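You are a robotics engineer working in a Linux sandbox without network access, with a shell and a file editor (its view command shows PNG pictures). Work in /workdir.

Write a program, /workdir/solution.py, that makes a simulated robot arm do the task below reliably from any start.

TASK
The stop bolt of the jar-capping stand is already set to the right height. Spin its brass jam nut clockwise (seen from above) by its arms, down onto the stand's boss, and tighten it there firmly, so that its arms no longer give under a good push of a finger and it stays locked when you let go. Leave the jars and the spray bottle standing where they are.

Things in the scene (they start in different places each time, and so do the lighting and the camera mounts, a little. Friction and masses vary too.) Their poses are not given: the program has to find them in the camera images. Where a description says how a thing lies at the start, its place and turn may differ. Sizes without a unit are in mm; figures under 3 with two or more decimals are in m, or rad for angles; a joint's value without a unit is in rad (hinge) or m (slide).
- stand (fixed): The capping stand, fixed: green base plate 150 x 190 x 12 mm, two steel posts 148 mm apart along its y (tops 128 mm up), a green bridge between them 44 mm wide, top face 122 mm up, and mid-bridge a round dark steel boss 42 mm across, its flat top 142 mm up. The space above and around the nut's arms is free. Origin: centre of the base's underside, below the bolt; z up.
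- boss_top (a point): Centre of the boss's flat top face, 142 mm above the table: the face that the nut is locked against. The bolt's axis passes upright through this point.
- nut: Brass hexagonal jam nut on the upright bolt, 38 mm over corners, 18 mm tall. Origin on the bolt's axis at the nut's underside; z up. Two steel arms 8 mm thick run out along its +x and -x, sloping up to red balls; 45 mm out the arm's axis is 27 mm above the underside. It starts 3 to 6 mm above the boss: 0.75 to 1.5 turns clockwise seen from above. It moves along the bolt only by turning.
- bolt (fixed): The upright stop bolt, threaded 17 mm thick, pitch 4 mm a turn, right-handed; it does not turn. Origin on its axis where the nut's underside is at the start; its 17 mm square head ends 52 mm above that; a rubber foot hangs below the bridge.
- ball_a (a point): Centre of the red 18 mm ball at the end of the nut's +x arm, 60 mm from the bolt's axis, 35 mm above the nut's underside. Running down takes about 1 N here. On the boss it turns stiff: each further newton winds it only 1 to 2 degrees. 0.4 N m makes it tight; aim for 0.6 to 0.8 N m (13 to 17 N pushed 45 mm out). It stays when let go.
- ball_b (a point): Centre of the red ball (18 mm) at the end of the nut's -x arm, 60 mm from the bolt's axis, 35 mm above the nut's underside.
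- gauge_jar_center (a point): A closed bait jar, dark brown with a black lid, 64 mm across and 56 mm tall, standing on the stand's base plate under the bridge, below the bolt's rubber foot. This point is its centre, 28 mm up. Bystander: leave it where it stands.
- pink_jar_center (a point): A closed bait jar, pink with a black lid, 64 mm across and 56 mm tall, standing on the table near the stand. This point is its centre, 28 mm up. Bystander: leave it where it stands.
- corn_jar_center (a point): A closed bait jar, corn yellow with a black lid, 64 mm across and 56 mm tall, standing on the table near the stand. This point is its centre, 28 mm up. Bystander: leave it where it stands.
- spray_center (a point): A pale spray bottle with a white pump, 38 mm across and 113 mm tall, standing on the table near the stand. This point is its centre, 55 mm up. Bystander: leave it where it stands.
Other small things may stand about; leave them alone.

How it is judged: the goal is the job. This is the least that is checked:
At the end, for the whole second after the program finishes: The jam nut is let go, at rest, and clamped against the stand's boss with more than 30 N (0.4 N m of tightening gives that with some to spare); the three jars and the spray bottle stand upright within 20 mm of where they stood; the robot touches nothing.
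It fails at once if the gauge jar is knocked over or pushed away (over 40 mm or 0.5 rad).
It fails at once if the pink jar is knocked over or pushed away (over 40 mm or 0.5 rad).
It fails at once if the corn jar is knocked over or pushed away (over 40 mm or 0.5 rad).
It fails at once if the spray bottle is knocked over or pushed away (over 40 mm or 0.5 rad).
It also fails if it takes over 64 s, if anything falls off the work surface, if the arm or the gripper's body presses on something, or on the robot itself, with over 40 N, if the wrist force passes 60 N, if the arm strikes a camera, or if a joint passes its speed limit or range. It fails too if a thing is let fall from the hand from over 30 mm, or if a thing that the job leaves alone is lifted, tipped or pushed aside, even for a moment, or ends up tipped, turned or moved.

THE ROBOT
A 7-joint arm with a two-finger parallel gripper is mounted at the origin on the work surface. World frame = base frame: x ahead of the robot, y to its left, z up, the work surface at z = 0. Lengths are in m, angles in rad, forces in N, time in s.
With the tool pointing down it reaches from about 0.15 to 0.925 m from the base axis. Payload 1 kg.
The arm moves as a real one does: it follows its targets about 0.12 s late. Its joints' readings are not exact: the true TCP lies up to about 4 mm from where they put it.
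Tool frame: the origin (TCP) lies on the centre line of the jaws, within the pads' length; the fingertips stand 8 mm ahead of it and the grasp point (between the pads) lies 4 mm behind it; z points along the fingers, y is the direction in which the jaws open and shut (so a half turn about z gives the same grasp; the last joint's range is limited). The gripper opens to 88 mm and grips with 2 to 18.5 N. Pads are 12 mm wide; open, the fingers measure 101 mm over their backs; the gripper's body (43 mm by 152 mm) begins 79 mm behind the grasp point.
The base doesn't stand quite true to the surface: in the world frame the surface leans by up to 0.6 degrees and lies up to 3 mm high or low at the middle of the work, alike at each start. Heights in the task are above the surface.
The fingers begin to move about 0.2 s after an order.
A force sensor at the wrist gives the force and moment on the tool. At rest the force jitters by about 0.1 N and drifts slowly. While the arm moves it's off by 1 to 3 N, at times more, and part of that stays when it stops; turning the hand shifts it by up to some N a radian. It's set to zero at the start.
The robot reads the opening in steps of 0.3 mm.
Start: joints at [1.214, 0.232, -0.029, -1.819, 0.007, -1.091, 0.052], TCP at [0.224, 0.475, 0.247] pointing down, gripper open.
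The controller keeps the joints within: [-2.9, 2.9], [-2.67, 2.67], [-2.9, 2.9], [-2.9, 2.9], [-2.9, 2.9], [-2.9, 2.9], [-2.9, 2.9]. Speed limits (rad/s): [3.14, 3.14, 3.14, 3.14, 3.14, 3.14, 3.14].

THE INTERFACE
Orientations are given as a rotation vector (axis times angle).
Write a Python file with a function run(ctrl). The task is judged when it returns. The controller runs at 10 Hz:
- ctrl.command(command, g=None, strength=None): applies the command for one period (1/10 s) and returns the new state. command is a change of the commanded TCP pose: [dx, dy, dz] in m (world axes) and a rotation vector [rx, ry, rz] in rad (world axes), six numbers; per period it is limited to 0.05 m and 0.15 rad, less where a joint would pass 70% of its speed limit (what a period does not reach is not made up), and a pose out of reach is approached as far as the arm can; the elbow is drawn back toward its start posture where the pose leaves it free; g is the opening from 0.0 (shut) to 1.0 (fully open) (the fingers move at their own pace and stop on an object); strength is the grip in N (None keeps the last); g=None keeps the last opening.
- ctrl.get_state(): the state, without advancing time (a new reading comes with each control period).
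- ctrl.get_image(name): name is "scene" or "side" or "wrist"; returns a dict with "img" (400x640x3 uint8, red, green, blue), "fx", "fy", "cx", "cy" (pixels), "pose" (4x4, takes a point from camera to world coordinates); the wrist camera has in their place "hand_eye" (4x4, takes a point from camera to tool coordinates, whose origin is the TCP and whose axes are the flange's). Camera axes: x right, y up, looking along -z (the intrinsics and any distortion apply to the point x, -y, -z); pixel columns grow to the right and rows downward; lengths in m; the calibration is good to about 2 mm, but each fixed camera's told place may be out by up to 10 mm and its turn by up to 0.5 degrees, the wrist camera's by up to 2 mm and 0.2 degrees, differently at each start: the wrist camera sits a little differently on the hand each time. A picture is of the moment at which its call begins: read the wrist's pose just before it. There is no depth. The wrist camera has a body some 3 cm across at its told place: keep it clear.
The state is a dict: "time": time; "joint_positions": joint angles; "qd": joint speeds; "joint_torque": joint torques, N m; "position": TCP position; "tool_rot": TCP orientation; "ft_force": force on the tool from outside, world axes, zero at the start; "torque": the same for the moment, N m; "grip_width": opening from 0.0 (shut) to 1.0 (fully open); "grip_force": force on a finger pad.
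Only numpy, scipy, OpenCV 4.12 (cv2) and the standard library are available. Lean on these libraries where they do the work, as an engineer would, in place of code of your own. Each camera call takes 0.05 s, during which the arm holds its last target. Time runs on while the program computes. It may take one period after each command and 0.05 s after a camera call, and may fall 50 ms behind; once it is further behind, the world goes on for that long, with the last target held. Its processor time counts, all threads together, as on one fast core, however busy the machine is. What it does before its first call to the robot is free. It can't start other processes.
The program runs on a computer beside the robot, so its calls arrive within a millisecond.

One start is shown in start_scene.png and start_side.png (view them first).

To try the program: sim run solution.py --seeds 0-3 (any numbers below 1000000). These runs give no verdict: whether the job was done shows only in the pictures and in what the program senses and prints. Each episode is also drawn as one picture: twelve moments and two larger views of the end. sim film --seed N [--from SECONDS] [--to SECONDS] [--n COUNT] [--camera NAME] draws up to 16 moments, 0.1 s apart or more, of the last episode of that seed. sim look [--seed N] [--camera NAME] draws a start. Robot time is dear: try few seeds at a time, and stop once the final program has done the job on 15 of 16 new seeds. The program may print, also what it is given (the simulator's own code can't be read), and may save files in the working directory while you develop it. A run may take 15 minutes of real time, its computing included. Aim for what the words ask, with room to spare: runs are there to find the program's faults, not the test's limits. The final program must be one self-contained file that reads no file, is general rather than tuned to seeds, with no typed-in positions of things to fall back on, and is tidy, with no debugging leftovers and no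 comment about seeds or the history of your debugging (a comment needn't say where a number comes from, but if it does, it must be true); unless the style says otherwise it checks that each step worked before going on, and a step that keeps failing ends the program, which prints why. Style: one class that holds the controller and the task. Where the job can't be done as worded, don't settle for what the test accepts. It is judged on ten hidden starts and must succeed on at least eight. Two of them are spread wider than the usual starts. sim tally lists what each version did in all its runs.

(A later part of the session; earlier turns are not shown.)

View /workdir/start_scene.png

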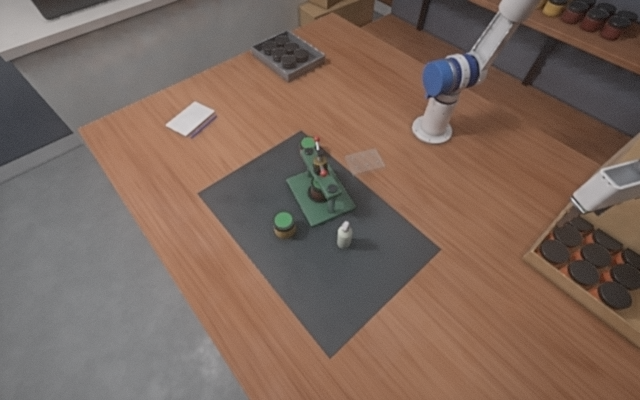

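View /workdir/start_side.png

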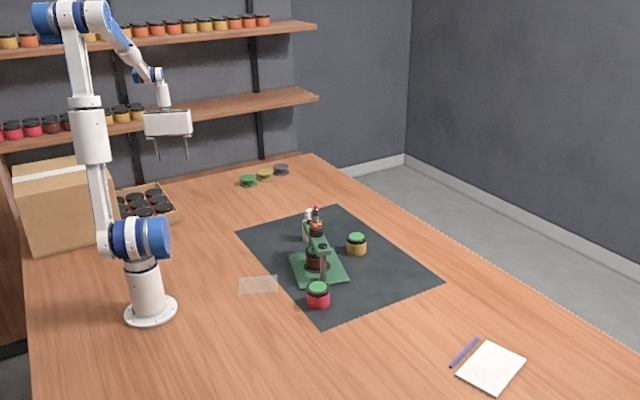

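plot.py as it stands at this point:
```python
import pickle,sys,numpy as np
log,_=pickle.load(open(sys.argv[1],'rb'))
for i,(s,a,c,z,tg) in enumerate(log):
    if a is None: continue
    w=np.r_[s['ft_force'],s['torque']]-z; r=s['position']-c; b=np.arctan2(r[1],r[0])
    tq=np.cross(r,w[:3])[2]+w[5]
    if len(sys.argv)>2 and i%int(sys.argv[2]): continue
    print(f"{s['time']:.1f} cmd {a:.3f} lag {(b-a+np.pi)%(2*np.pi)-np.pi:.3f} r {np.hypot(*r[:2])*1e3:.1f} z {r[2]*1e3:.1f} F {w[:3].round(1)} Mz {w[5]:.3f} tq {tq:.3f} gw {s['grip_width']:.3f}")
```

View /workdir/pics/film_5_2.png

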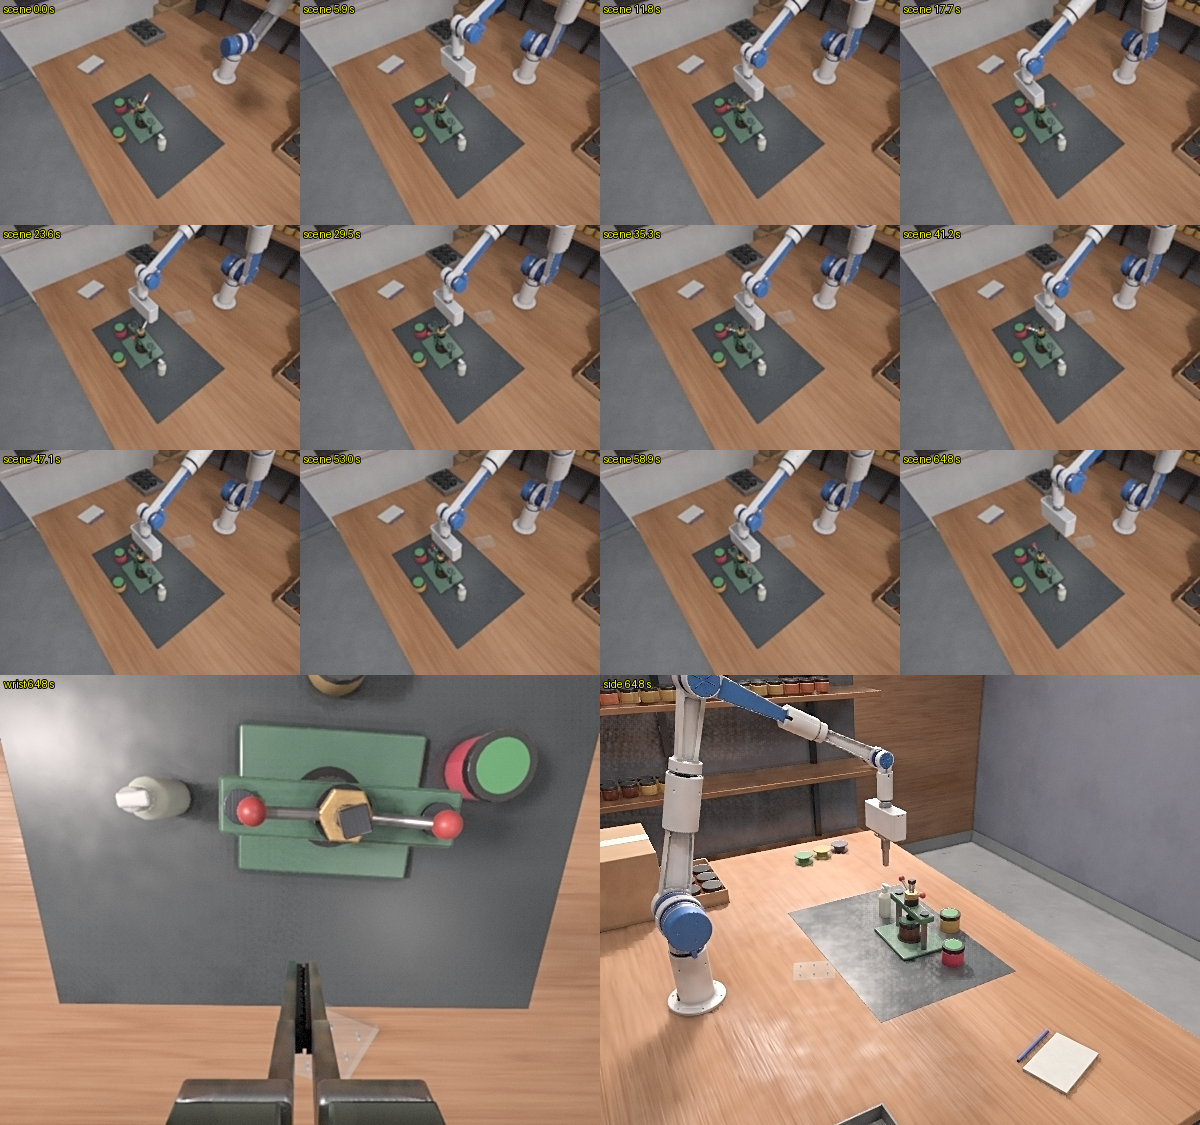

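```bash
cd /workdir; sim film --seed 2 --from 18 --to 48 --n 16 --camera wrist; cat > plot.py <<'E'
import pickle,sys,numpy as np
from scipy.spatial.transform import Rotation as R
log,_=pickle.load(open(sys.argv[1],'rb')); r0=None
for i,(s,a,c,z,tg) in enumerate(log):
    if a is None: continue
    if r0 is None: r0=R.from_rotvec(s['tool_rot']); z0=z
    w=np.r_[s['ft_force'],s['torque']]-z; r=s['position']-c; b=np.arctan2(r[1],r[0]); b=a+(b-a+np.pi)%(2*np.pi)-np.pi
    tq=np.cross(r,w[:3])[2]+w[5]
    if i%int(sys.argv[2]) or not float(sys.argv[3])<s['time']<float(sys.argv[4]): continue
    er=np.array([np.cos(b),np.sin(b),0]); et=np.array([-er[1],er[0],0])
    print(f"{s['time']:.1f} cmd {a:.2f} b {b:.3f} r {np.hypot(*r[:2])*1e3:.1f} d {((s['position']-tg)*1e3).round(1)} rot {((R.from_rotvec(s['tool_rot'])*r0.inv()).as_rotvec()*1e3).round(0)} F {w[:3].round(1)} rt {w[:3]@er:.1f} {w[:3]@et:.1f} M {w[3:].round(2)} tq {tq:.3f}")
E
python3 plot.py log_607_-29.pkl 6 19 61;  python3 plot.py log_457_239.pkl 6 14 61
```

```text
picture: /workdir/pics/part_0_2.png
19.6 cmd -7.91 b -7.836 r 41.3 d [ 3.  -0.4  0.2] rot [-1. -1. -0.] F [ 1.8  1.  -0.1] rt -1.0 1.8 M [ 0.18 -0.32 -0.03] tq 0.049
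20.1 cmd -8.27 b -8.188 r 42.2 d [ 2.7 -2.3  0.2] rot [-1. -1. -1.] F [ 2.2 -0.3 -0.2] rt -0.4 2.2 M [-0.02 -0.36 -0.01] tq 0.077
20.8 cmd -8.63 b -8.526 r 40.4 d [ 3.5 -2.4  0.7] rot [-1. -4. -0.] F [ 5.7 -1.2 -0.2] rt -2.6 5.2 M [-0.25 -0.98 -0.03] tq 0.182
21.4 cmd -8.57 b -8.635 r 40.1 d [-1.2  2.4  1.2] rot [-1. -4.  1.] F [ 4.6 -0.9 -0.6] rt -2.6 3.8 M [-0.19 -0.82 -0.02] tq 0.130
21.9 cmd -8.53 b -8.543 r 41.5 d [-0.7 -0.  -0.2] rot [-0.  2. -0.] F [-0.  -0.2  0. ] rt 0.2 0.1 M [ 0.   -0.   -0.02] tq -0.011
22.6 cmd -8.65 b -8.603 r 41.2 d [ 1.4 -1.6 -0.2] rot [-0. -0. -1.] F [ 0.7 -0.9 -0.6] rt 0.2 1.1 M [-0.16 -0.12  0.01] tq 0.053
23.1 cmd -8.80 b -8.709 r 41.1 d [ 2.4 -3.1  0.8] rot [-2. -4. -2.] F [ 4.4 -4.1 -1.5] rt -0.6 6.0 M [-0.7  -0.81  0.  ] tq 0.246
23.8 cmd -8.95 b -8.836 r 40.6 d [ 2.8 -4.   1.1] rot [-3. -6. -3.] F [ 5.8 -4.7 -1.9] rt -2.2 7.1 M [-0.87 -0.97 -0.01] tq 0.280
24.4 cmd -9.10 b -8.954 r 40.2 d [ 3.  -5.   1.3] rot [-4. -7. -4.] F [ 6.1 -6.  -2.2] rt -2.7 8.1 M [-1.02 -1.09  0.01] tq 0.341
24.9 cmd -9.22 b -9.053 r 40.7 d [ 2.3 -6.6  1.7] rot [-5. -6. -6.] F [ 4.6 -6.1  0.3] rt -2.0 7.4 M [-1.08 -0.82  0.01] tq 0.305
25.6 cmd -9.34 b -9.129 r 40.2 d [ 2.4 -8.2  1.9] rot [-7. -7. -7.] F [ 4.9 -8.6 -0.7] rt -2.2 9.7 M [-1.48 -0.91  0.02] tq 0.413
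26.1 cmd -9.44 b -9.207 r 39.9 d [ 2.1 -9.2  1.9] rot [-8. -6. -9.] F [ 5.  -9.4 -0.7] rt -2.9 10.2 M [-1.61 -0.88  0.04] tq 0.446
26.8 cmd -9.56 b -9.364 r 41.2 d [-0.5 -8.   0.9] rot [-6. -1. -7.] F [ 1.7 -9.3 -0.5] rt -1.1 9.4 M [-1.58 -0.33 -0.02] tq 0.364
27.4 cmd -9.66 b -9.382 r 41.2 d [ -1.3 -11.4   0.9] rot [ -9.  -1. -12.] F [  2.2 -12.3  -3.8] rt -1.7 12.4 M [-2.12 -0.43 -0.04] tq 0.469
27.9 cmd -9.44 b -9.380 r 41.3 d [-0.2 -2.5  0.9] rot [-4. -1. -4.] F [ 2.2 -4.   0.1] rt -2.0 4.1 M [-0.75 -0.45 -0.03] tq 0.139
28.6 cmd -9.47 b -9.380 r 41.3 d [-0.2 -3.5  0.9] rot [-4. -1. -3.] F [-0.1 -0.   0.1] rt 0.1 0.0 M [-0.   -0.01  0.  ] tq 0.004
29.1 cmd -9.62 b -9.386 r 41.2 d [-0.9 -9.4  0.9] rot [-8. -1. -9.] F [ 0.5 -6.2 -2.4] rt -0.2 6.2 M [-1.08 -0.07 -0.03] tq 0.232
29.8 cmd -9.76 b -9.437 r 41.1 d [ -2.4 -12.9   0.9] rot [-10.  -0. -13.] F [-1.1 -8.8 -1.1] rt 1.0 8.8 M [-1.52  0.16 -0.04] tq 0.325
30.4 cmd -9.88 b -9.514 r 41.0 d [ -4.1 -14.5   0.9] rot [-12.   3. -15.] F [-4.  -9.9  1.4] rt 3.1 10.2 M [-1.7   0.65 -0.04] tq 0.381
30.9 cmd -9.99 b -9.585 r 40.9 d [ -5.7 -15.5   0.8] rot [-13.   7. -17.] F [ -7.2 -10.4   3.8] rt 5.5 11.4 M [-1.77  1.23 -0.03] tq 0.435
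31.6 cmd -10.08 b -9.649 r 40.7 d [ -7.1 -15.9   0.7] rot [-13.  10. -18.] F [-10.2 -10.2   5.9] rt 7.7 12.2 M [-1.76  1.72 -0.02] tq 0.473
32.1 cmd -10.15 b -9.706 r 40.5 d [ -8.4 -16.1   0.6] rot [-13.  12. -18.] F [-12.8  -9.9   8.3] rt 9.6 13.0 M [-1.73  2.18 -0.03] tq 0.500
32.8 cmd -10.22 b -9.757 r 40.4 d [ -9.4 -16.1   0.6] rot [-13.  15. -18.] F [-15.1  -9.6  10.2] rt 11.1 14.0 M [-1.67  2.57 -0.02] tq 0.541
33.4 cmd -10.27 b -9.799 r 40.2 d [-10.3 -16.    0.5] rot [-14.  17. -18.] F [-16.8  -9.   11.7] rt 12.4 14.6 M [-1.56  2.89 -0.02] tq 0.564
34.0 cmd -10.32 b -9.835 r 40.1 d [-11.  -15.9   0.5] rot [-14.  19. -18.] F [-18.5  -8.6  12.9] rt 13.6 15.3 M [-1.46  3.16 -0.02] tq 0.596
34.5 cmd -10.35 b -9.865 r 40.0 d [-11.6 -15.7   0.4] rot [-14.  20. -18.] F [-19.8  -7.7  13.7] rt 14.6 15.4 M [-1.36  3.38 -0.01] tq 0.610
35.1 cmd -10.38 b -9.891 r 39.9 d [-12.  -15.6   0.4] rot [-14.  21. -18.] F [-20.8  -7.6  14.6] rt 15.2 16.1 M [-1.28  3.56 -0.01] tq 0.630
35.8 cmd -10.41 b -9.912 r 39.8 d [-12.4 -15.4   0.3] rot [-14.  22. -18.] F [-21.6  -7.   15.2] rt 15.8 16.3 M [-1.21  3.7  -0.02] tq 0.623
36.4 cmd -10.43 b -9.933 r 39.8 d [-12.8 -15.3   0.3] rot [-13.  23. -18.] F [-22.4  -6.4  15.8] rt 16.4 16.5 M [-1.13  3.84 -0.01] tq 0.647
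37.0 cmd -10.46 b -9.953 r 39.7 d [-13.2 -15.2   0.3] rot [-13.  24. -18.] F [-23.3  -6.   16.4] rt 17.1 16.9 M [-1.06  3.96 -0.01] tq 0.663
37.5 cmd -10.48 b -9.984 r 39.6 d [-13.3 -14.6   0.3] rot [-13.  24. -17.] F [-23.6  -5.5  16.8] rt 17.0 17.2 M [-1.01  4.06  0.  ] tq 0.684
38.1 cmd -10.50 b -10.008 r 39.5 d [-13.3 -14.2   0.3] rot [-13.  24. -17.] F [-23.8  -5.4  17.2] rt 16.8 17.6 M [-0.96  4.11 -0.  ] tq 0.694
38.8 cmd -10.36 b -10.008 r 39.6 d [ -8.8 -11.2   0.3] rot [-12.  21. -14.] F [-20.4  -5.8  14.9] rt 13.8 16.1 M [-1.05  3.48 -0.01] tq 0.628
39.4 cmd -10.28 b -10.003 r 39.7 d [-6.2 -9.1  0.4] rot [-10.  13. -10.] F [-12.5  -4.1   9.2] rt 8.2 10.3 M [-0.74  2.14 -0.  ] tq 0.406
40.0 cmd -10.52 b -10.010 r 39.6 d [-14.  -14.5   0.3] rot [-11.  21. -16.] F [-9.3 -1.4  6.3] rt 7.0 6.3 M [-0.27  1.58 -0.01] tq 0.235
40.5 cmd -10.30 b -10.013 r 39.7 d [-6.6 -9.3  0.4] rot [-10.  14. -11.] F [-1.2 -0.2  0.5] rt 0.9 0.9 M [-0.05  0.17  0.01] tq 0.043
41.1 cmd -10.32 b -10.012 r 39.7 d [ -7.4 -10.    0.4] rot [-10.  13. -11.] F [ 0.  -0.1 -0.1] rt -0.1 0.1 M [-0.   -0.01 -0.  ] tq 0.001
41.8 cmd -10.47 b -10.018 r 39.6 d [-12.3 -13.4   0.3] rot [-11.  20. -16.] F [-7.  -0.5  4.5] rt 5.5 4.3 M [-0.1   1.19  0.  ] tq 0.173
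42.4 cmd -10.62 b -10.091 r 38.3 d [-15.1 -14.4  -0.9] rot [-12.  26. -17.] F [-5.1 -3.2 -4.4] rt 2.0 5.7 M [-0.37  0.97 -0.  ] tq 0.215
43.0 cmd -10.75 b -10.224 r 37.0 d [-16.  -13.3  -1.9] rot [-11.  30. -15.] F [-11.   -0.5   3.3] rt 7.3 8.2 M [0.08 1.86 0.11] tq 0.410
43.5 cmd -10.85 b -10.333 r 36.4 d [-16.4 -11.9  -1.9] rot [-10.  31. -14.] F [-12.5   0.9   4.7] rt 8.4 9.3 M [0.26 2.13 0.13] tq 0.473
44.1 cmd -10.93 b -10.422 r 35.9 d [-16.7 -10.8  -1.9] rot [ -9.  32. -12.] F [-13.7   1.6   5.5] rt 8.8 10.7 M [0.4  2.33 0.13] tq 0.517
44.8 cmd -10.99 b -10.491 r 35.5 d [-16.9  -9.9  -1.9] rot [ -9.  33. -11.] F [-14.6   2.4   6.1] rt 9.1 11.6 M [0.48 2.46 0.12] tq 0.534
45.4 cmd -11.04 b -10.547 r 35.3 d [-17.1  -9.2  -2. ] rot [ -9.  34. -10.] F [-15.3   2.5   6.4] rt 8.9 12.7 M [0.53 2.57 0.14] tq 0.583
46.0 cmd -11.08 b -10.591 r 35.1 d [-17.2  -8.6  -2. ] rot [-9. 34. -9.] F [-15.5   2.5   6.7] rt 8.4 13.3 M [0.54 2.64 0.15] tq 0.618
46.5 cmd -11.11 b -10.624 r 34.9 d [-17.3  -8.2  -2. ] rot [-9. 34. -8.] F [-15.8   2.4   6.8] rt 8.0 13.9 M [0.54 2.69 0.15] tq 0.635
47.1 cmd -11.13 b -10.649 r 34.8 d [-17.4  -7.9  -2. ] rot [-9. 35. -8.] F [-16.3   2.9   7.1] rt 8.3 14.4 M [0.6  2.78 0.13] tq 0.631
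47.8 cmd -11.16 b -10.671 r 34.7 d [-17.7  -7.5  -2. ] rot [-8. 35. -8.] F [-17.    2.9   7.6] rt 8.1 15.2 M [0.64 2.87 0.12] tq 0.654
48.4 cmd -11.18 b -10.690 r 34.7 d [-18.   -7.2  -2. ] rot [-8. 36. -8.] F [-17.4   3.4   8.1] rt 8.5 15.6 M [0.71 3.   0.12] tq 0.659
49.0 cmd -11.21 b -10.708 r 34.6 d [-18.3  -6.9  -2. ] rot [-8. 37. -8.] F [-18.3   3.9   8.7] rt 8.9 16.5 M [0.75 3.15 0.1 ] tq 0.673
49.5 cmd -11.22 b -10.722 r 34.5 d [-18.5  -6.7  -2. ] rot [-8. 38. -8.] F [-19.    4.1   9.2] rt 9.1 17.2 M [0.8  3.28 0.11] tq 0.705
50.1 cmd -11.09 b -10.723 r 34.6 d [-13.1  -7.5  -2. ] rot [-8. 33. -8.] F [-13.9   4.    6. ] rt 7.6 12.3 M [0.76 2.39 0.08] tq 0.510
50.8 cmd -11.00 b -10.720 r 34.7 d [-9.7 -7.6 -1.9] rot [-7. 22. -9.] F [-3.6  2.5 -1.5] rt 3.3 2.8 M [0.49 0.59 0.07] tq 0.167
51.4 cmd -11.14 b -10.724 r 34.6 d [-15.1  -7.3  -2. ] rot [-8. 32. -9.] F [-10.8   0.6   7.9] rt 3.5 10.2 M [0.13 1.86 0.02] tq 0.377
52.0 cmd -10.96 b -10.719 r 34.7 d [-8.1 -7.5 -1.7] rot [-7. 18. -8.] F [ 3.1 -0.6 -2.5] rt -1.4 -2.8 M [-0.1  -0.56 -0.01] tq -0.110
52.5 cmd -11.01 b -10.719 r 34.7 d [-10.1  -7.6  -1.7] rot [-7. 18. -8.] F [-0.  -0.  -0.1] rt -0.0 0.0 M [0.   0.01 0.  ] tq 0.004
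53.1 cmd -11.16 b -10.724 r 34.7 d [-15.9  -7.1  -1.9] rot [-8. 30. -8.] F [-11.9   0.5   8.2] rt 3.7 11.3 M [0.12 2.04 0.02] tq 0.410
53.8 cmd -11.22 b -10.727 r 34.6 d [-18.3  -6.6  -1.9] rot [-8. 37. -8.] F [-18.1   2.2  13.1] rt 6.9 16.9 M [0.4  3.14 0.03] tq 0.615
54.4 cmd -11.25 b -10.740 r 34.6 d [-18.9  -6.3  -1.9] rot [-8. 38. -8.] F [-19.6   2.5  14. ] rt 7.4 18.3 M [0.48 3.37 0.02] tq 0.657
55.0 cmd -11.27 b -10.756 r 34.5 d [-19.3  -5.9  -1.9] rot [-7. 39. -8.] F [-20.4   3.1  14.6] rt 7.9 19.1 M [ 0.53  3.54 -0.02] tq 0.642
55.5 cmd -11.30 b -10.765 r 34.5 d [-20.   -5.6  -2. ] rot [-7. 41. -8.] F [-21.8   3.4  15.8] rt 8.3 20.5 M [ 0.62  3.83 -0.05] tq 0.652
56.1 cmd -11.32 b -10.774 r 34.4 d [-20.6  -5.3  -2. ] rot [-7. 42. -8.] F [-23.1   3.9  16.9] rt 8.9 21.7 M [ 0.68  4.08 -0.09] tq 0.655
56.8 cmd -11.34 b -10.787 r 34.4 d [-21.1  -4.9  -2. ] rot [-7. 43. -8.] F [-24.2   4.3  17.9] rt 9.3 22.8 M [ 0.74  4.28 -0.11] tq 0.672
57.4 cmd -11.37 b -10.796 r 34.4 d [-21.7  -4.5  -2.2] rot [-6. 45. -7.] F [-24.9   4.8  18.2] rt 9.6 23.5 M [ 0.71  4.47 -0.12] tq 0.687
58.0 cmd -11.39 b -10.810 r 34.4 d [-22.1  -4.1  -2.2] rot [-6. 46. -7.] F [-26.1   5.1  18.9] rt 9.8 24.7 M [ 0.77  4.62 -0.15] tq 0.695
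58.5 cmd -11.42 b -10.823 r 34.3 d [-22.6  -3.7  -2.2] rot [-6. 47. -7.] F [-27.2   5.7  19.8] rt 10.3 25.9 M [ 0.85  4.85 -0.2 ] tq 0.685
59.1 cmd -11.42 b -10.827 r 34.3 d [-22.7  -3.5  -2.2] rot [-5. 48. -7.] F [-27.4   5.9  19.8] rt 10.4 26.0 M [ 0.87  4.87 -0.2 ] tq 0.696
59.8 cmd -11.20 b -10.826 r 34.4 d [-14.2  -6.2  -2.2] rot [-6. 36. -8.] F [-15.9   2.3  11.5] rt 5.0 15.3 M [ 0.32  2.83 -0.17] tq 0.359
60.4 cmd -11.20 b -10.826 r 34.4 d [-14.3  -6.2  -2.2] rot [-6. 33. -8.] F [-12.8   1.9   9.4] rt 4.0 12.3 M [ 0.21  2.3  -0.17] tq 0.255
61.0 cmd -11.20 b -11.159 r 42.6 d [ -1.5   1.9 -23.6] rot [1. 3. 1.] F [ 23.8   5.7 -14.9] rt 9.5 -22.6 M [ 0.99 -4.2   0.14] tq -0.825
14.2 cmd -5.63 b -5.554 r 41.3 d [-1.7  2.5  0.1] rot [ 0. -0.  0.] F [-1.4  0.4 -0. ] rt -0.7 1.3 M [ 0.07  0.28 -0.  ] tq 0.050
14.8 cmd -5.99 b -5.902 r 41.4 d [-0.8  3.5  0.3] rot [1. 0. 0.] F [-1.5  1.2 -0.3] rt -0.9 1.6 M [ 0.22  0.28 -0.01] tq 0.056
15.3 cmd -6.35 b -6.281 r 41.2 d [ 0.3  2.7 -0.2] rot [-0.  0. -1.] F [-0.6  1.6 -0.4] rt -0.6 1.6 M [ 0.3   0.14 -0.01] tq 0.055
15.9 cmd -6.71 b -6.639 r 41.3 d [1.3 2.5 0.2] rot [ 0. -0. -1.] F [-0.2  1.6 -0.1] rt -0.7 1.4 M [0.3  0.03 0.  ] tq 0.061
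16.6 cmd -7.07 b -6.999 r 41.3 d [2.1 1.9 0.1] rot [-0. -0. -1.] F [ 0.2  1.7 -0.4] rt -1.0 1.4 M [ 0.26 -0.07  0.01] tq 0.066
17.1 cmd -7.43 b -7.353 r 41.2 d [2.9 1.2 0.2] rot [ 0. -1. -1.] F [ 1.6  2.1 -0.4] rt -1.1 2.4 M [ 0.31 -0.21 -0.02] tq 0.080
17.8 cmd -7.79 b -7.722 r 41.9 d [ 2.8 -0.7 -0.1] rot [-1.  1. -2.] F [1.7 0.6 0.3] rt -0.4 1.8 M [ 0.11 -0.28 -0.01] tq 0.060
18.4 cmd -8.15 b -8.075 r 41.3 d [ 2.8 -1.   0. ] rot [-0.  0. -1.] F [2.1 0.5 0.1] rt -1.0 1.9 M [ 0.08 -0.32 -0.  ] tq 0.078
18.9 cmd -8.51 b -8.424 r 41.6 d [ 2.5 -2.4  0. ] rot [-1.  0. -2.] F [ 1.9 -0.3 -0.3] rt -0.8 1.8 M [-0.03 -0.29 -0.  ] tq 0.072
19.6 cmd -8.87 b -8.807 r 41.5 d [ 1.  -2.4 -0.3] rot [-1.  1. -0.] F [ 0.3 -0.1 -0.5] rt -0.2 0.3 M [-0.03 -0.06  0.01] tq 0.019
20.1 cmd -9.23 b -9.148 r 41.7 d [ 0.1 -3.3 -0. ] rot [-0.  0. -1.] F [ 0.8 -1.4  0. ] rt -0.4 1.5 M [-0.23 -0.2  -0.01] tq 0.051
20.8 cmd -9.59 b -9.515 r 40.9 d [-0.3 -3.   0. ] rot [-0.  0. -1.] F [ 0.9 -1.9 -0.2] rt -1.1 1.8 M [-0.28 -0.18 -0.03] tq 0.047
21.4 cmd -9.95 b -9.872 r 41.2 d [-1.6 -2.6 -0.1] rot [-1.  1. -0.] F [-0.7 -1.3  0.6] rt 0.1 1.5 M [-0.21  0.08 -0.  ] tq 0.057
21.9 cmd -10.31 b -10.236 r 40.9 d [-2.1 -2.  -0.1] rot [-0.  0. -0.] F [-0.4 -1.5 -0.4] rt -0.8 1.3 M [-0.26  0.08  0.  ] tq 0.058
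22.6 cmd -10.67 b -10.593 r 41.8 d [-3.2 -0.3 -0.1] rot [-0.  1.  1.] F [-1.3 -1.7 -0.4] rt -1.0 1.8 M [-0.29  0.21 -0.01] tq 0.068
23.1 cmd -11.03 b -10.959 r 41.2 d [-2.8  0.2  0. ] rot [ 0.  0. -0.] F [-1.9 -1.1 -0.4] rt -1.0 2.0 M [-0.17  0.28 -0.01] tq 0.066
23.8 cmd -11.39 b -11.312 r 41.3 d [-2.8  1.3 -0. ] rot [0. 0. 0.] F [-1.8 -0.3  0. ] rt -0.9 1.7 M [-0.03  0.3   0.  ] tq 0.074
24.4 cmd -11.75 b -11.648 r 41.1 d [-3.1  2.7 -0.3] rot [0. 2. 1.] F [-3.7 -0.3  0.5] rt -2.5 2.8 M [ 0.03  0.62 -0.  ] tq 0.111
24.9 cmd -12.11 b -12.006 r 43.0 d [-0.4  4.7  0.9] rot [ 2. -4.  4.] F [-0.2  0.8 -0. ] rt 0.3 0.7 M [0.03 0.03 0.01] tq 0.040
25.6 cmd -12.05 b -12.092 r 43.0 d [ 2.6 -0.5  1. ] rot [ 4. -3. -2.] F [-2.5  4.2  0.1] rt -0.3 4.9 M [ 0.75  0.47 -0.03] tq 0.184
26.1 cmd -12.01 b -12.044 r 41.4 d [ 1.1 -1.1 -0.1] rot [-1. -1. -2.] F [0.6 1.3 0.4] rt 1.2 0.9 M [ 0.28 -0.1   0.  ] tq 0.040
26.8 cmd -12.13 b -12.060 r 40.7 d [-1.6  2.5 -0.3] rot [1. 1. 2.] F [-1.6  1.4 -0.4] rt -0.7 2.0 M [ 0.25  0.22 -0.  ] tq 0.079
27.4 cmd -12.28 b -12.111 r 40.8 d [-2.7  6.5 -0. ] rot [4. 3. 5.] F [-4.6  6.   0.2] rt -1.5 7.4 M [ 1.07  0.75 -0.05] tq 0.256
27.9 cmd -12.43 b -12.205 r 40.3 d [-2.9  8.6  0.2] rot [6. 3. 8.] F [-4.7  7.8 -0.4] rt -1.6 8.9 M [ 1.37  0.76 -0.05] tq 0.308
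28.6 cmd -12.56 b -12.308 r 39.8 d [-2.6  9.9  0.4] rot [8. 2. 9.] F [-4.1  8.8 -0.6] rt -1.7 9.6 M [ 1.61  0.68 -0.04] tq 0.340
29.1 cmd -12.68 b -12.403 r 39.3 d [-2.  11.1  0.6] rot [ 9.  0. 11.] F [-2.9 10.6 -1.6] rt -1.1 11.0 M [ 1.85  0.51 -0.02] tq 0.407
29.8 cmd -12.78 b -12.489 r 38.9 d [-1.3 11.9  0.7] rot [11. -1. 11.] F [-1.5 11.5 -2.6] rt -0.6 11.6 M [ 2.04  0.22 -0.04] tq 0.417
30.4 cmd -12.88 b -12.568 r 38.5 d [-0.5 12.5  0.8] rot [12. -3. 12.] F [ 0.1 12.4 -4.1] rt 0.1 12.4 M [ 2.2  -0.06 -0.03] tq 0.451
30.9 cmd -12.96 b -12.637 r 38.2 d [ 0.2 13.   0.9] rot [12. -5. 13.] F [ 1.6 13.  -5.5] rt 0.7 13.1 M [ 2.32 -0.32 -0.  ] tq 0.498
31.6 cmd -13.03 b -12.698 r 37.8 d [ 0.8 13.3  0.9] rot [13. -6. 13.] F [ 2.9 13.3 -6.4] rt 1.1 13.6 M [ 2.39 -0.58  0.  ] tq 0.518
32.1 cmd -13.09 b -12.700 r 38.2 d [ 2.4 15.5  1.8] rot [ 16. -11.  15.] F [ 2.5 10.6  0.8] rt 1.0 10.8 M [ 1.34 -0.21  0.06] tq 0.477
32.8 cmd -13.09 b -12.769 r 37.5 d [ 1.3 12.9  1.9] rot [ 15. -10.  15.] F [ 4.4 14.2 -6.1] rt 1.5 14.8 M [ 2.58 -0.88  0.02] tq 0.572
33.4 cmd -12.91 b -12.765 r 38.0 d [-1.3  6.5  1.5] rot [ 9. -2.  6.] F [-2.6  8.1 -0.2] rt -4.1 7.4 M [ 1.43  0.39 -0.04] tq 0.240
34.0 cmd -12.96 b -12.765 r 38.0 d [-0.6  8.4  1.5] rot [ 9. -2.  6.] F [-0.  -0.2  0. ] rt 0.0 -0.2 M [-0.    0.02 -0.01] tq -0.021
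34.5 cmd -13.11 b -12.770 r 37.6 d [ 1.8 13.7  1.8] rot [14. -8. 12.] F [ 5.1  5.6 -4.3] rt 3.9 6.5 M [ 1.03 -0.9   0.03] tq 0.273
35.1 cmd -13.24 b -12.851 r 36.8 d [ 3.3 15.3  1.9] rot [ 16. -11.  15.] F [ 9.1  6.5 -7.4] rt 6.9 8.8 M [ 1.26 -1.57  0.07] tq 0.391
35.8 cmd -13.35 b -12.939 r 35.9 d [ 4.3 15.8  1.9] rot [ 16. -13.  16.] F [11.4  6.4 -9.3] rt 8.3 10.1 M [ 1.21 -1.99  0.09] tq 0.449
36.4 cmd -13.43 b -13.024 r 35.1 d [ 4.9 15.6  1.9] rot [ 17. -15.  16.] F [ 12.5   6.8 -10.6] rt 8.2 11.6 M [ 1.29 -2.23  0.11] tq 0.518
37.0 cmd -13.49 b -13.089 r 34.5 d [ 5.3 15.5  1.9] rot [ 17. -16.  16.] F [ 13.7   6.8 -11.7] rt 8.5 12.7 M [ 1.34 -2.42  0.1 ] tq 0.541
37.5 cmd -13.54 b -13.143 r 34.1 d [ 5.7 15.4  1.9] rot [ 17. -16.  16.] F [ 14.7   7.3 -12.6] rt 8.4 14.1 M [ 1.37 -2.59  0.09] tq 0.569
38.1 cmd -13.58 b -13.183 r 33.7 d [ 5.9 15.3  2. ] rot [ 17. -17.  16.] F [ 15.5   7.6 -13.3] rt 8.3 15.1 M [ 1.37 -2.7   0.12] tq 0.627
38.8 cmd -13.61 b -13.213 r 33.5 d [ 6.2 15.3  1.9] rot [ 17. -17.  16.] F [ 16.1   7.5 -13.8] rt 8.3 15.6 M [ 1.43 -2.78  0.11] tq 0.634
39.4 cmd -13.64 b -13.238 r 33.3 d [ 6.4 15.2  1.9] rot [ 17. -18.  16.] F [ 16.2   7.8 -14.2] rt 7.9 16.2 M [ 1.47 -2.85  0.12] tq 0.659
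40.0 cmd -13.66 b -13.263 r 33.1 d [ 6.6 15.2  1.9] rot [ 18. -18.  15.] F [ 16.5   7.7 -14.8] rt 7.7 16.5 M [ 1.49 -2.91  0.12] tq 0.667
40.5 cmd -13.68 b -13.287 r 32.9 d [ 6.8 15.1  1.9] rot [ 18. -18.  15.] F [ 16.8   8.1 -15.1] rt 7.3 17.2 M [ 1.53 -2.96  0.11] tq 0.680
41.1 cmd -13.71 b -13.311 r 32.8 d [ 7.  15.1  1.9] rot [ 18. -19.  15.] F [ 17.2   8.4 -15.3] rt 6.9 17.8 M [ 1.57 -3.02  0.11] tq 0.694
41.8 cmd -13.71 b -13.320 r 32.7 d [ 6.9 15.   1.9] rot [ 18. -19.  15.] F [ 16.9   8.4 -15.3] rt 6.6 17.7 M [ 1.6  -2.98  0.12] tq 0.703
42.4 cmd -13.49 b -13.328 r 34.7 d [0.4 8.8 2.1] rot [10. -8. 12.] F [ 5.1 -0.9 -1.5] rt 4.3 2.9 M [-0.13 -0.84  0.05] tq 0.147
43.0 cmd -13.55 b -13.340 r 36.0 d [3.1 9.1 2.3] rot [ 9. -8.  9.] F [-0.   0.3 -0.1] rt -0.2 0.2 M [-0.    0.01  0.  ] tq 0.009
43.5 cmd -13.50 b -13.342 r 35.9 d [1.1 7.7 2.4] rot [ 11. -11.  10.] F [ 2.7  1.8 -3. ] rt 0.7 3.1 M [ 0.31 -0.5   0.02] tq 0.129
44.1 cmd -13.45 b -13.355 r 37.9 d [0.8 4.8 2.2] rot [ 6. -6.  6.] F [-0.8 -2.5  1.3] rt 1.2 -2.4 M [-0.48  0.21 -0.  ] tq -0.091
44.8 cmd -13.58 b -13.358 r 37.8 d [4.8 7.8 2.3] rot [  9. -10.   7.] F [ 4.5  2.4 -3.4] rt 1.5 4.9 M [ 0.44 -0.8   0.03] tq 0.212
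45.4 cmd -13.68 b -13.364 r 37.7 d [8.3 9.8 2.6] rot [ 13. -19.   9.] F [ 13.1   6.2 -11.5] rt 4.7 13.7 M [ 1.19 -2.33  0.09] tq 0.612
46.0 cmd -13.71 b -13.384 r 37.5 d [8.6 9.9 2.6] rot [ 14. -20.   9.] F [ 13.9   6.7 -12.4] rt 4.6 14.7 M [ 1.29 -2.47  0.08] tq 0.632
46.5 cmd -13.73 b -13.398 r 37.4 d [ 9.1 10.   2.6] rot [ 14. -21.   8.] F [ 14.7   7.2 -13.2] rt 4.6 15.7 M [ 1.39 -2.64  0.07] tq 0.656
47.1 cmd -13.76 b -13.413 r 37.3 d [ 9.5 10.1  2.7] rot [ 15. -22.   8.] F [ 15.6   7.6 -14.4] rt 4.7 16.7 M [ 1.45 -2.8   0.02] tq 0.644
47.8 cmd -13.78 b -13.426 r 37.3 d [10.  10.2  2.8] rot [ 15. -23.   8.] F [ 16.7   7.8 -14.9] rt 5.0 17.7 M [ 1.49 -2.99  0.01] tq 0.666
48.4 cmd -13.81 b -13.440 r 37.2 d [10.5 10.3  2.8] rot [ 15. -24.   8.] F [ 17.6   8.1 -15.8] rt 5.1 18.7 M [ 1.51 -3.17 -0.01] tq 0.685
49.0 cmd -13.83 b -13.454 r 37.1 d [11.  10.3  2.9] rot [ 16. -25.   8.] F [ 18.4   8.2 -16.5] rt 5.2 19.5 M [ 1.53 -3.38 -0.07] tq 0.654
49.5 cmd -13.85 b -13.466 r 37.0 d [11.6 10.4  3. ] rot [ 16. -26.   7.] F [ 19.6   8.5 -17.1] rt 5.5 20.6 M [ 1.55 -3.56 -0.08] tq 0.683
50.1 cmd -13.88 b -13.481 r 36.9 d [12.  10.4  3.1] rot [ 16. -27.   7.] F [ 20.4   8.4 -18.1] rt 5.8 21.3 M [ 1.57 -3.74 -0.1 ] tq 0.685
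50.8 cmd -13.90 b -13.495 r 36.8 d [12.5 10.4  3.1] rot [ 16. -28.   6.] F [ 21.2   8.6 -18.7] rt 5.8 22.1 M [ 1.56 -3.92 -0.12] tq 0.700
51.4 cmd -13.93 b -13.512 r 36.7 d [12.9 10.3  3.2] rot [ 17. -29.   6.] F [ 21.9   8.8 -19.4] rt 5.7 22.9 M [ 1.57 -4.07 -0.16] tq 0.678
52.0 cmd -13.93 b -13.519 r 36.7 d [12.8 10.2  3.2] rot [ 17. -29.   6.] F [ 21.9   8.8 -19.5] rt 5.6 23.0 M [ 1.57 -4.09 -0.14] tq 0.700
52.5 cmd -13.71 b -13.509 r 36.9 d [4.7 7.5 2.8] rot [ 11. -16.   6.] F [ 7.9  4.2 -6.9] rt 1.2 8.9 M [ 0.81 -1.47 -0.09] tq 0.235
53.1 cmd -13.77 b -13.509 r 36.9 d [7.  8.4 2.8] rot [ 11. -15.   6.] F [ 0. -0. -0.] rt 0.0 -0.0 M [0.01 0.   0.  ] tq 0.002
53.8 cmd -13.71 b -13.512 r 36.8 d [4.7 7.5 2.9] rot [ 13. -19.   6.] F [ 2.9  1.2 -2.9] rt 0.7 3.1 M [ 0.19 -0.6  -0.01] tq 0.108
54.4 cmd -13.67 b -13.506 r 36.9 d [3.3 6.8 2.7] rot [ 10. -12.   6.] F [-3.2 -0.8  2.6] rt -1.2 -3.0 M [-0.1   0.56  0.03] tq -0.080
55.0 cmd -13.79 b -13.511 r 36.9 d [7.8 8.7 2.8] rot [ 12. -17.   6.] F [ 5.1  2.6 -3.9] rt 0.9 5.7 M [ 0.43 -0.93 -0.03] tq 0.178
55.5 cmd -13.92 b -13.520 r 36.7 d [12.3 10.1  3.1] rot [ 16. -27.   5.] F [ 15.9   5.4 -13.7] rt 4.8 16.1 M [ 0.87 -2.88 -0.08] tq 0.516
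56.1 cmd -13.97 b -13.545 r 36.5 d [13.4 10.1  3.2] rot [ 17. -29.   5.] F [ 18.5   5.3 -16. ] rt 5.9 18.3 M [ 0.85 -3.39 -0.08] tq 0.584
56.8 cmd -14.00 b -13.575 r 36.3 d [13.7  9.9  3.2] rot [ 17. -30.   5.] F [ 19.5   5.2 -16.5] rt 6.0 19.2 M [ 0.82 -3.5  -0.08] tq 0.615
57.4 cmd -14.03 b -13.603 r 36.1 d [14.   9.7  3.3] rot [ 17. -30.   4.] F [ 19.8   5.2 -17.3] rt 5.6 19.7 M [ 0.79 -3.62 -0.08] tq 0.626
58.0 cmd -14.06 b -13.626 r 35.9 d [14.2  9.5  3.3] rot [ 17. -31.   4.] F [ 20.3   5.2 -17.7] rt 5.4 20.3 M [ 0.76 -3.72 -0.08] tq 0.651
58.5 cmd -14.08 b -13.647 r 35.8 d [14.5  9.4  3.3] rot [ 17. -31.   4.] F [ 20.9   5.1 -18.1] rt 5.4 20.8 M [ 0.77 -3.8  -0.08] tq 0.662
59.1 cmd -14.10 b -13.679 r 35.7 d [14.2  9.  -4.2] rot [ 16. -31.   4.] F [ 21.9   4.4 -20.2] rt 5.8 21.6 M [ 0.6  -3.94 -0.09] tq 0.684
59.8 cmd -14.10 b -14.084 r 43.8 d [ 0.8 -2.7 -3.3] rot [-1. -1. -4.] F [-6.4 -9.5  4.5] rt 9.1 -6.8 M [-1.74  1.22  0.08] tq -0.224
60.4 cmd -14.10 b -14.584 r 50.7 d [13.7  4.3  8.3] rot [0. 1. 1.] F [-5.4 -9.   3.9] rt 10.4 -1.0 M [-1.74  1.21  0.07] tq 0.016
61.0 cmd -14.10 b -14.870 r 71.3 d [0.3 0.1 0.3] rot [ 0. -0. -1.] F [-6.3 -9.5  4.2] rt 11.3 1.6 M [-1.75  1.21  0.07] tq 0.182
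```

View /workdir/pics/part_0_2.png

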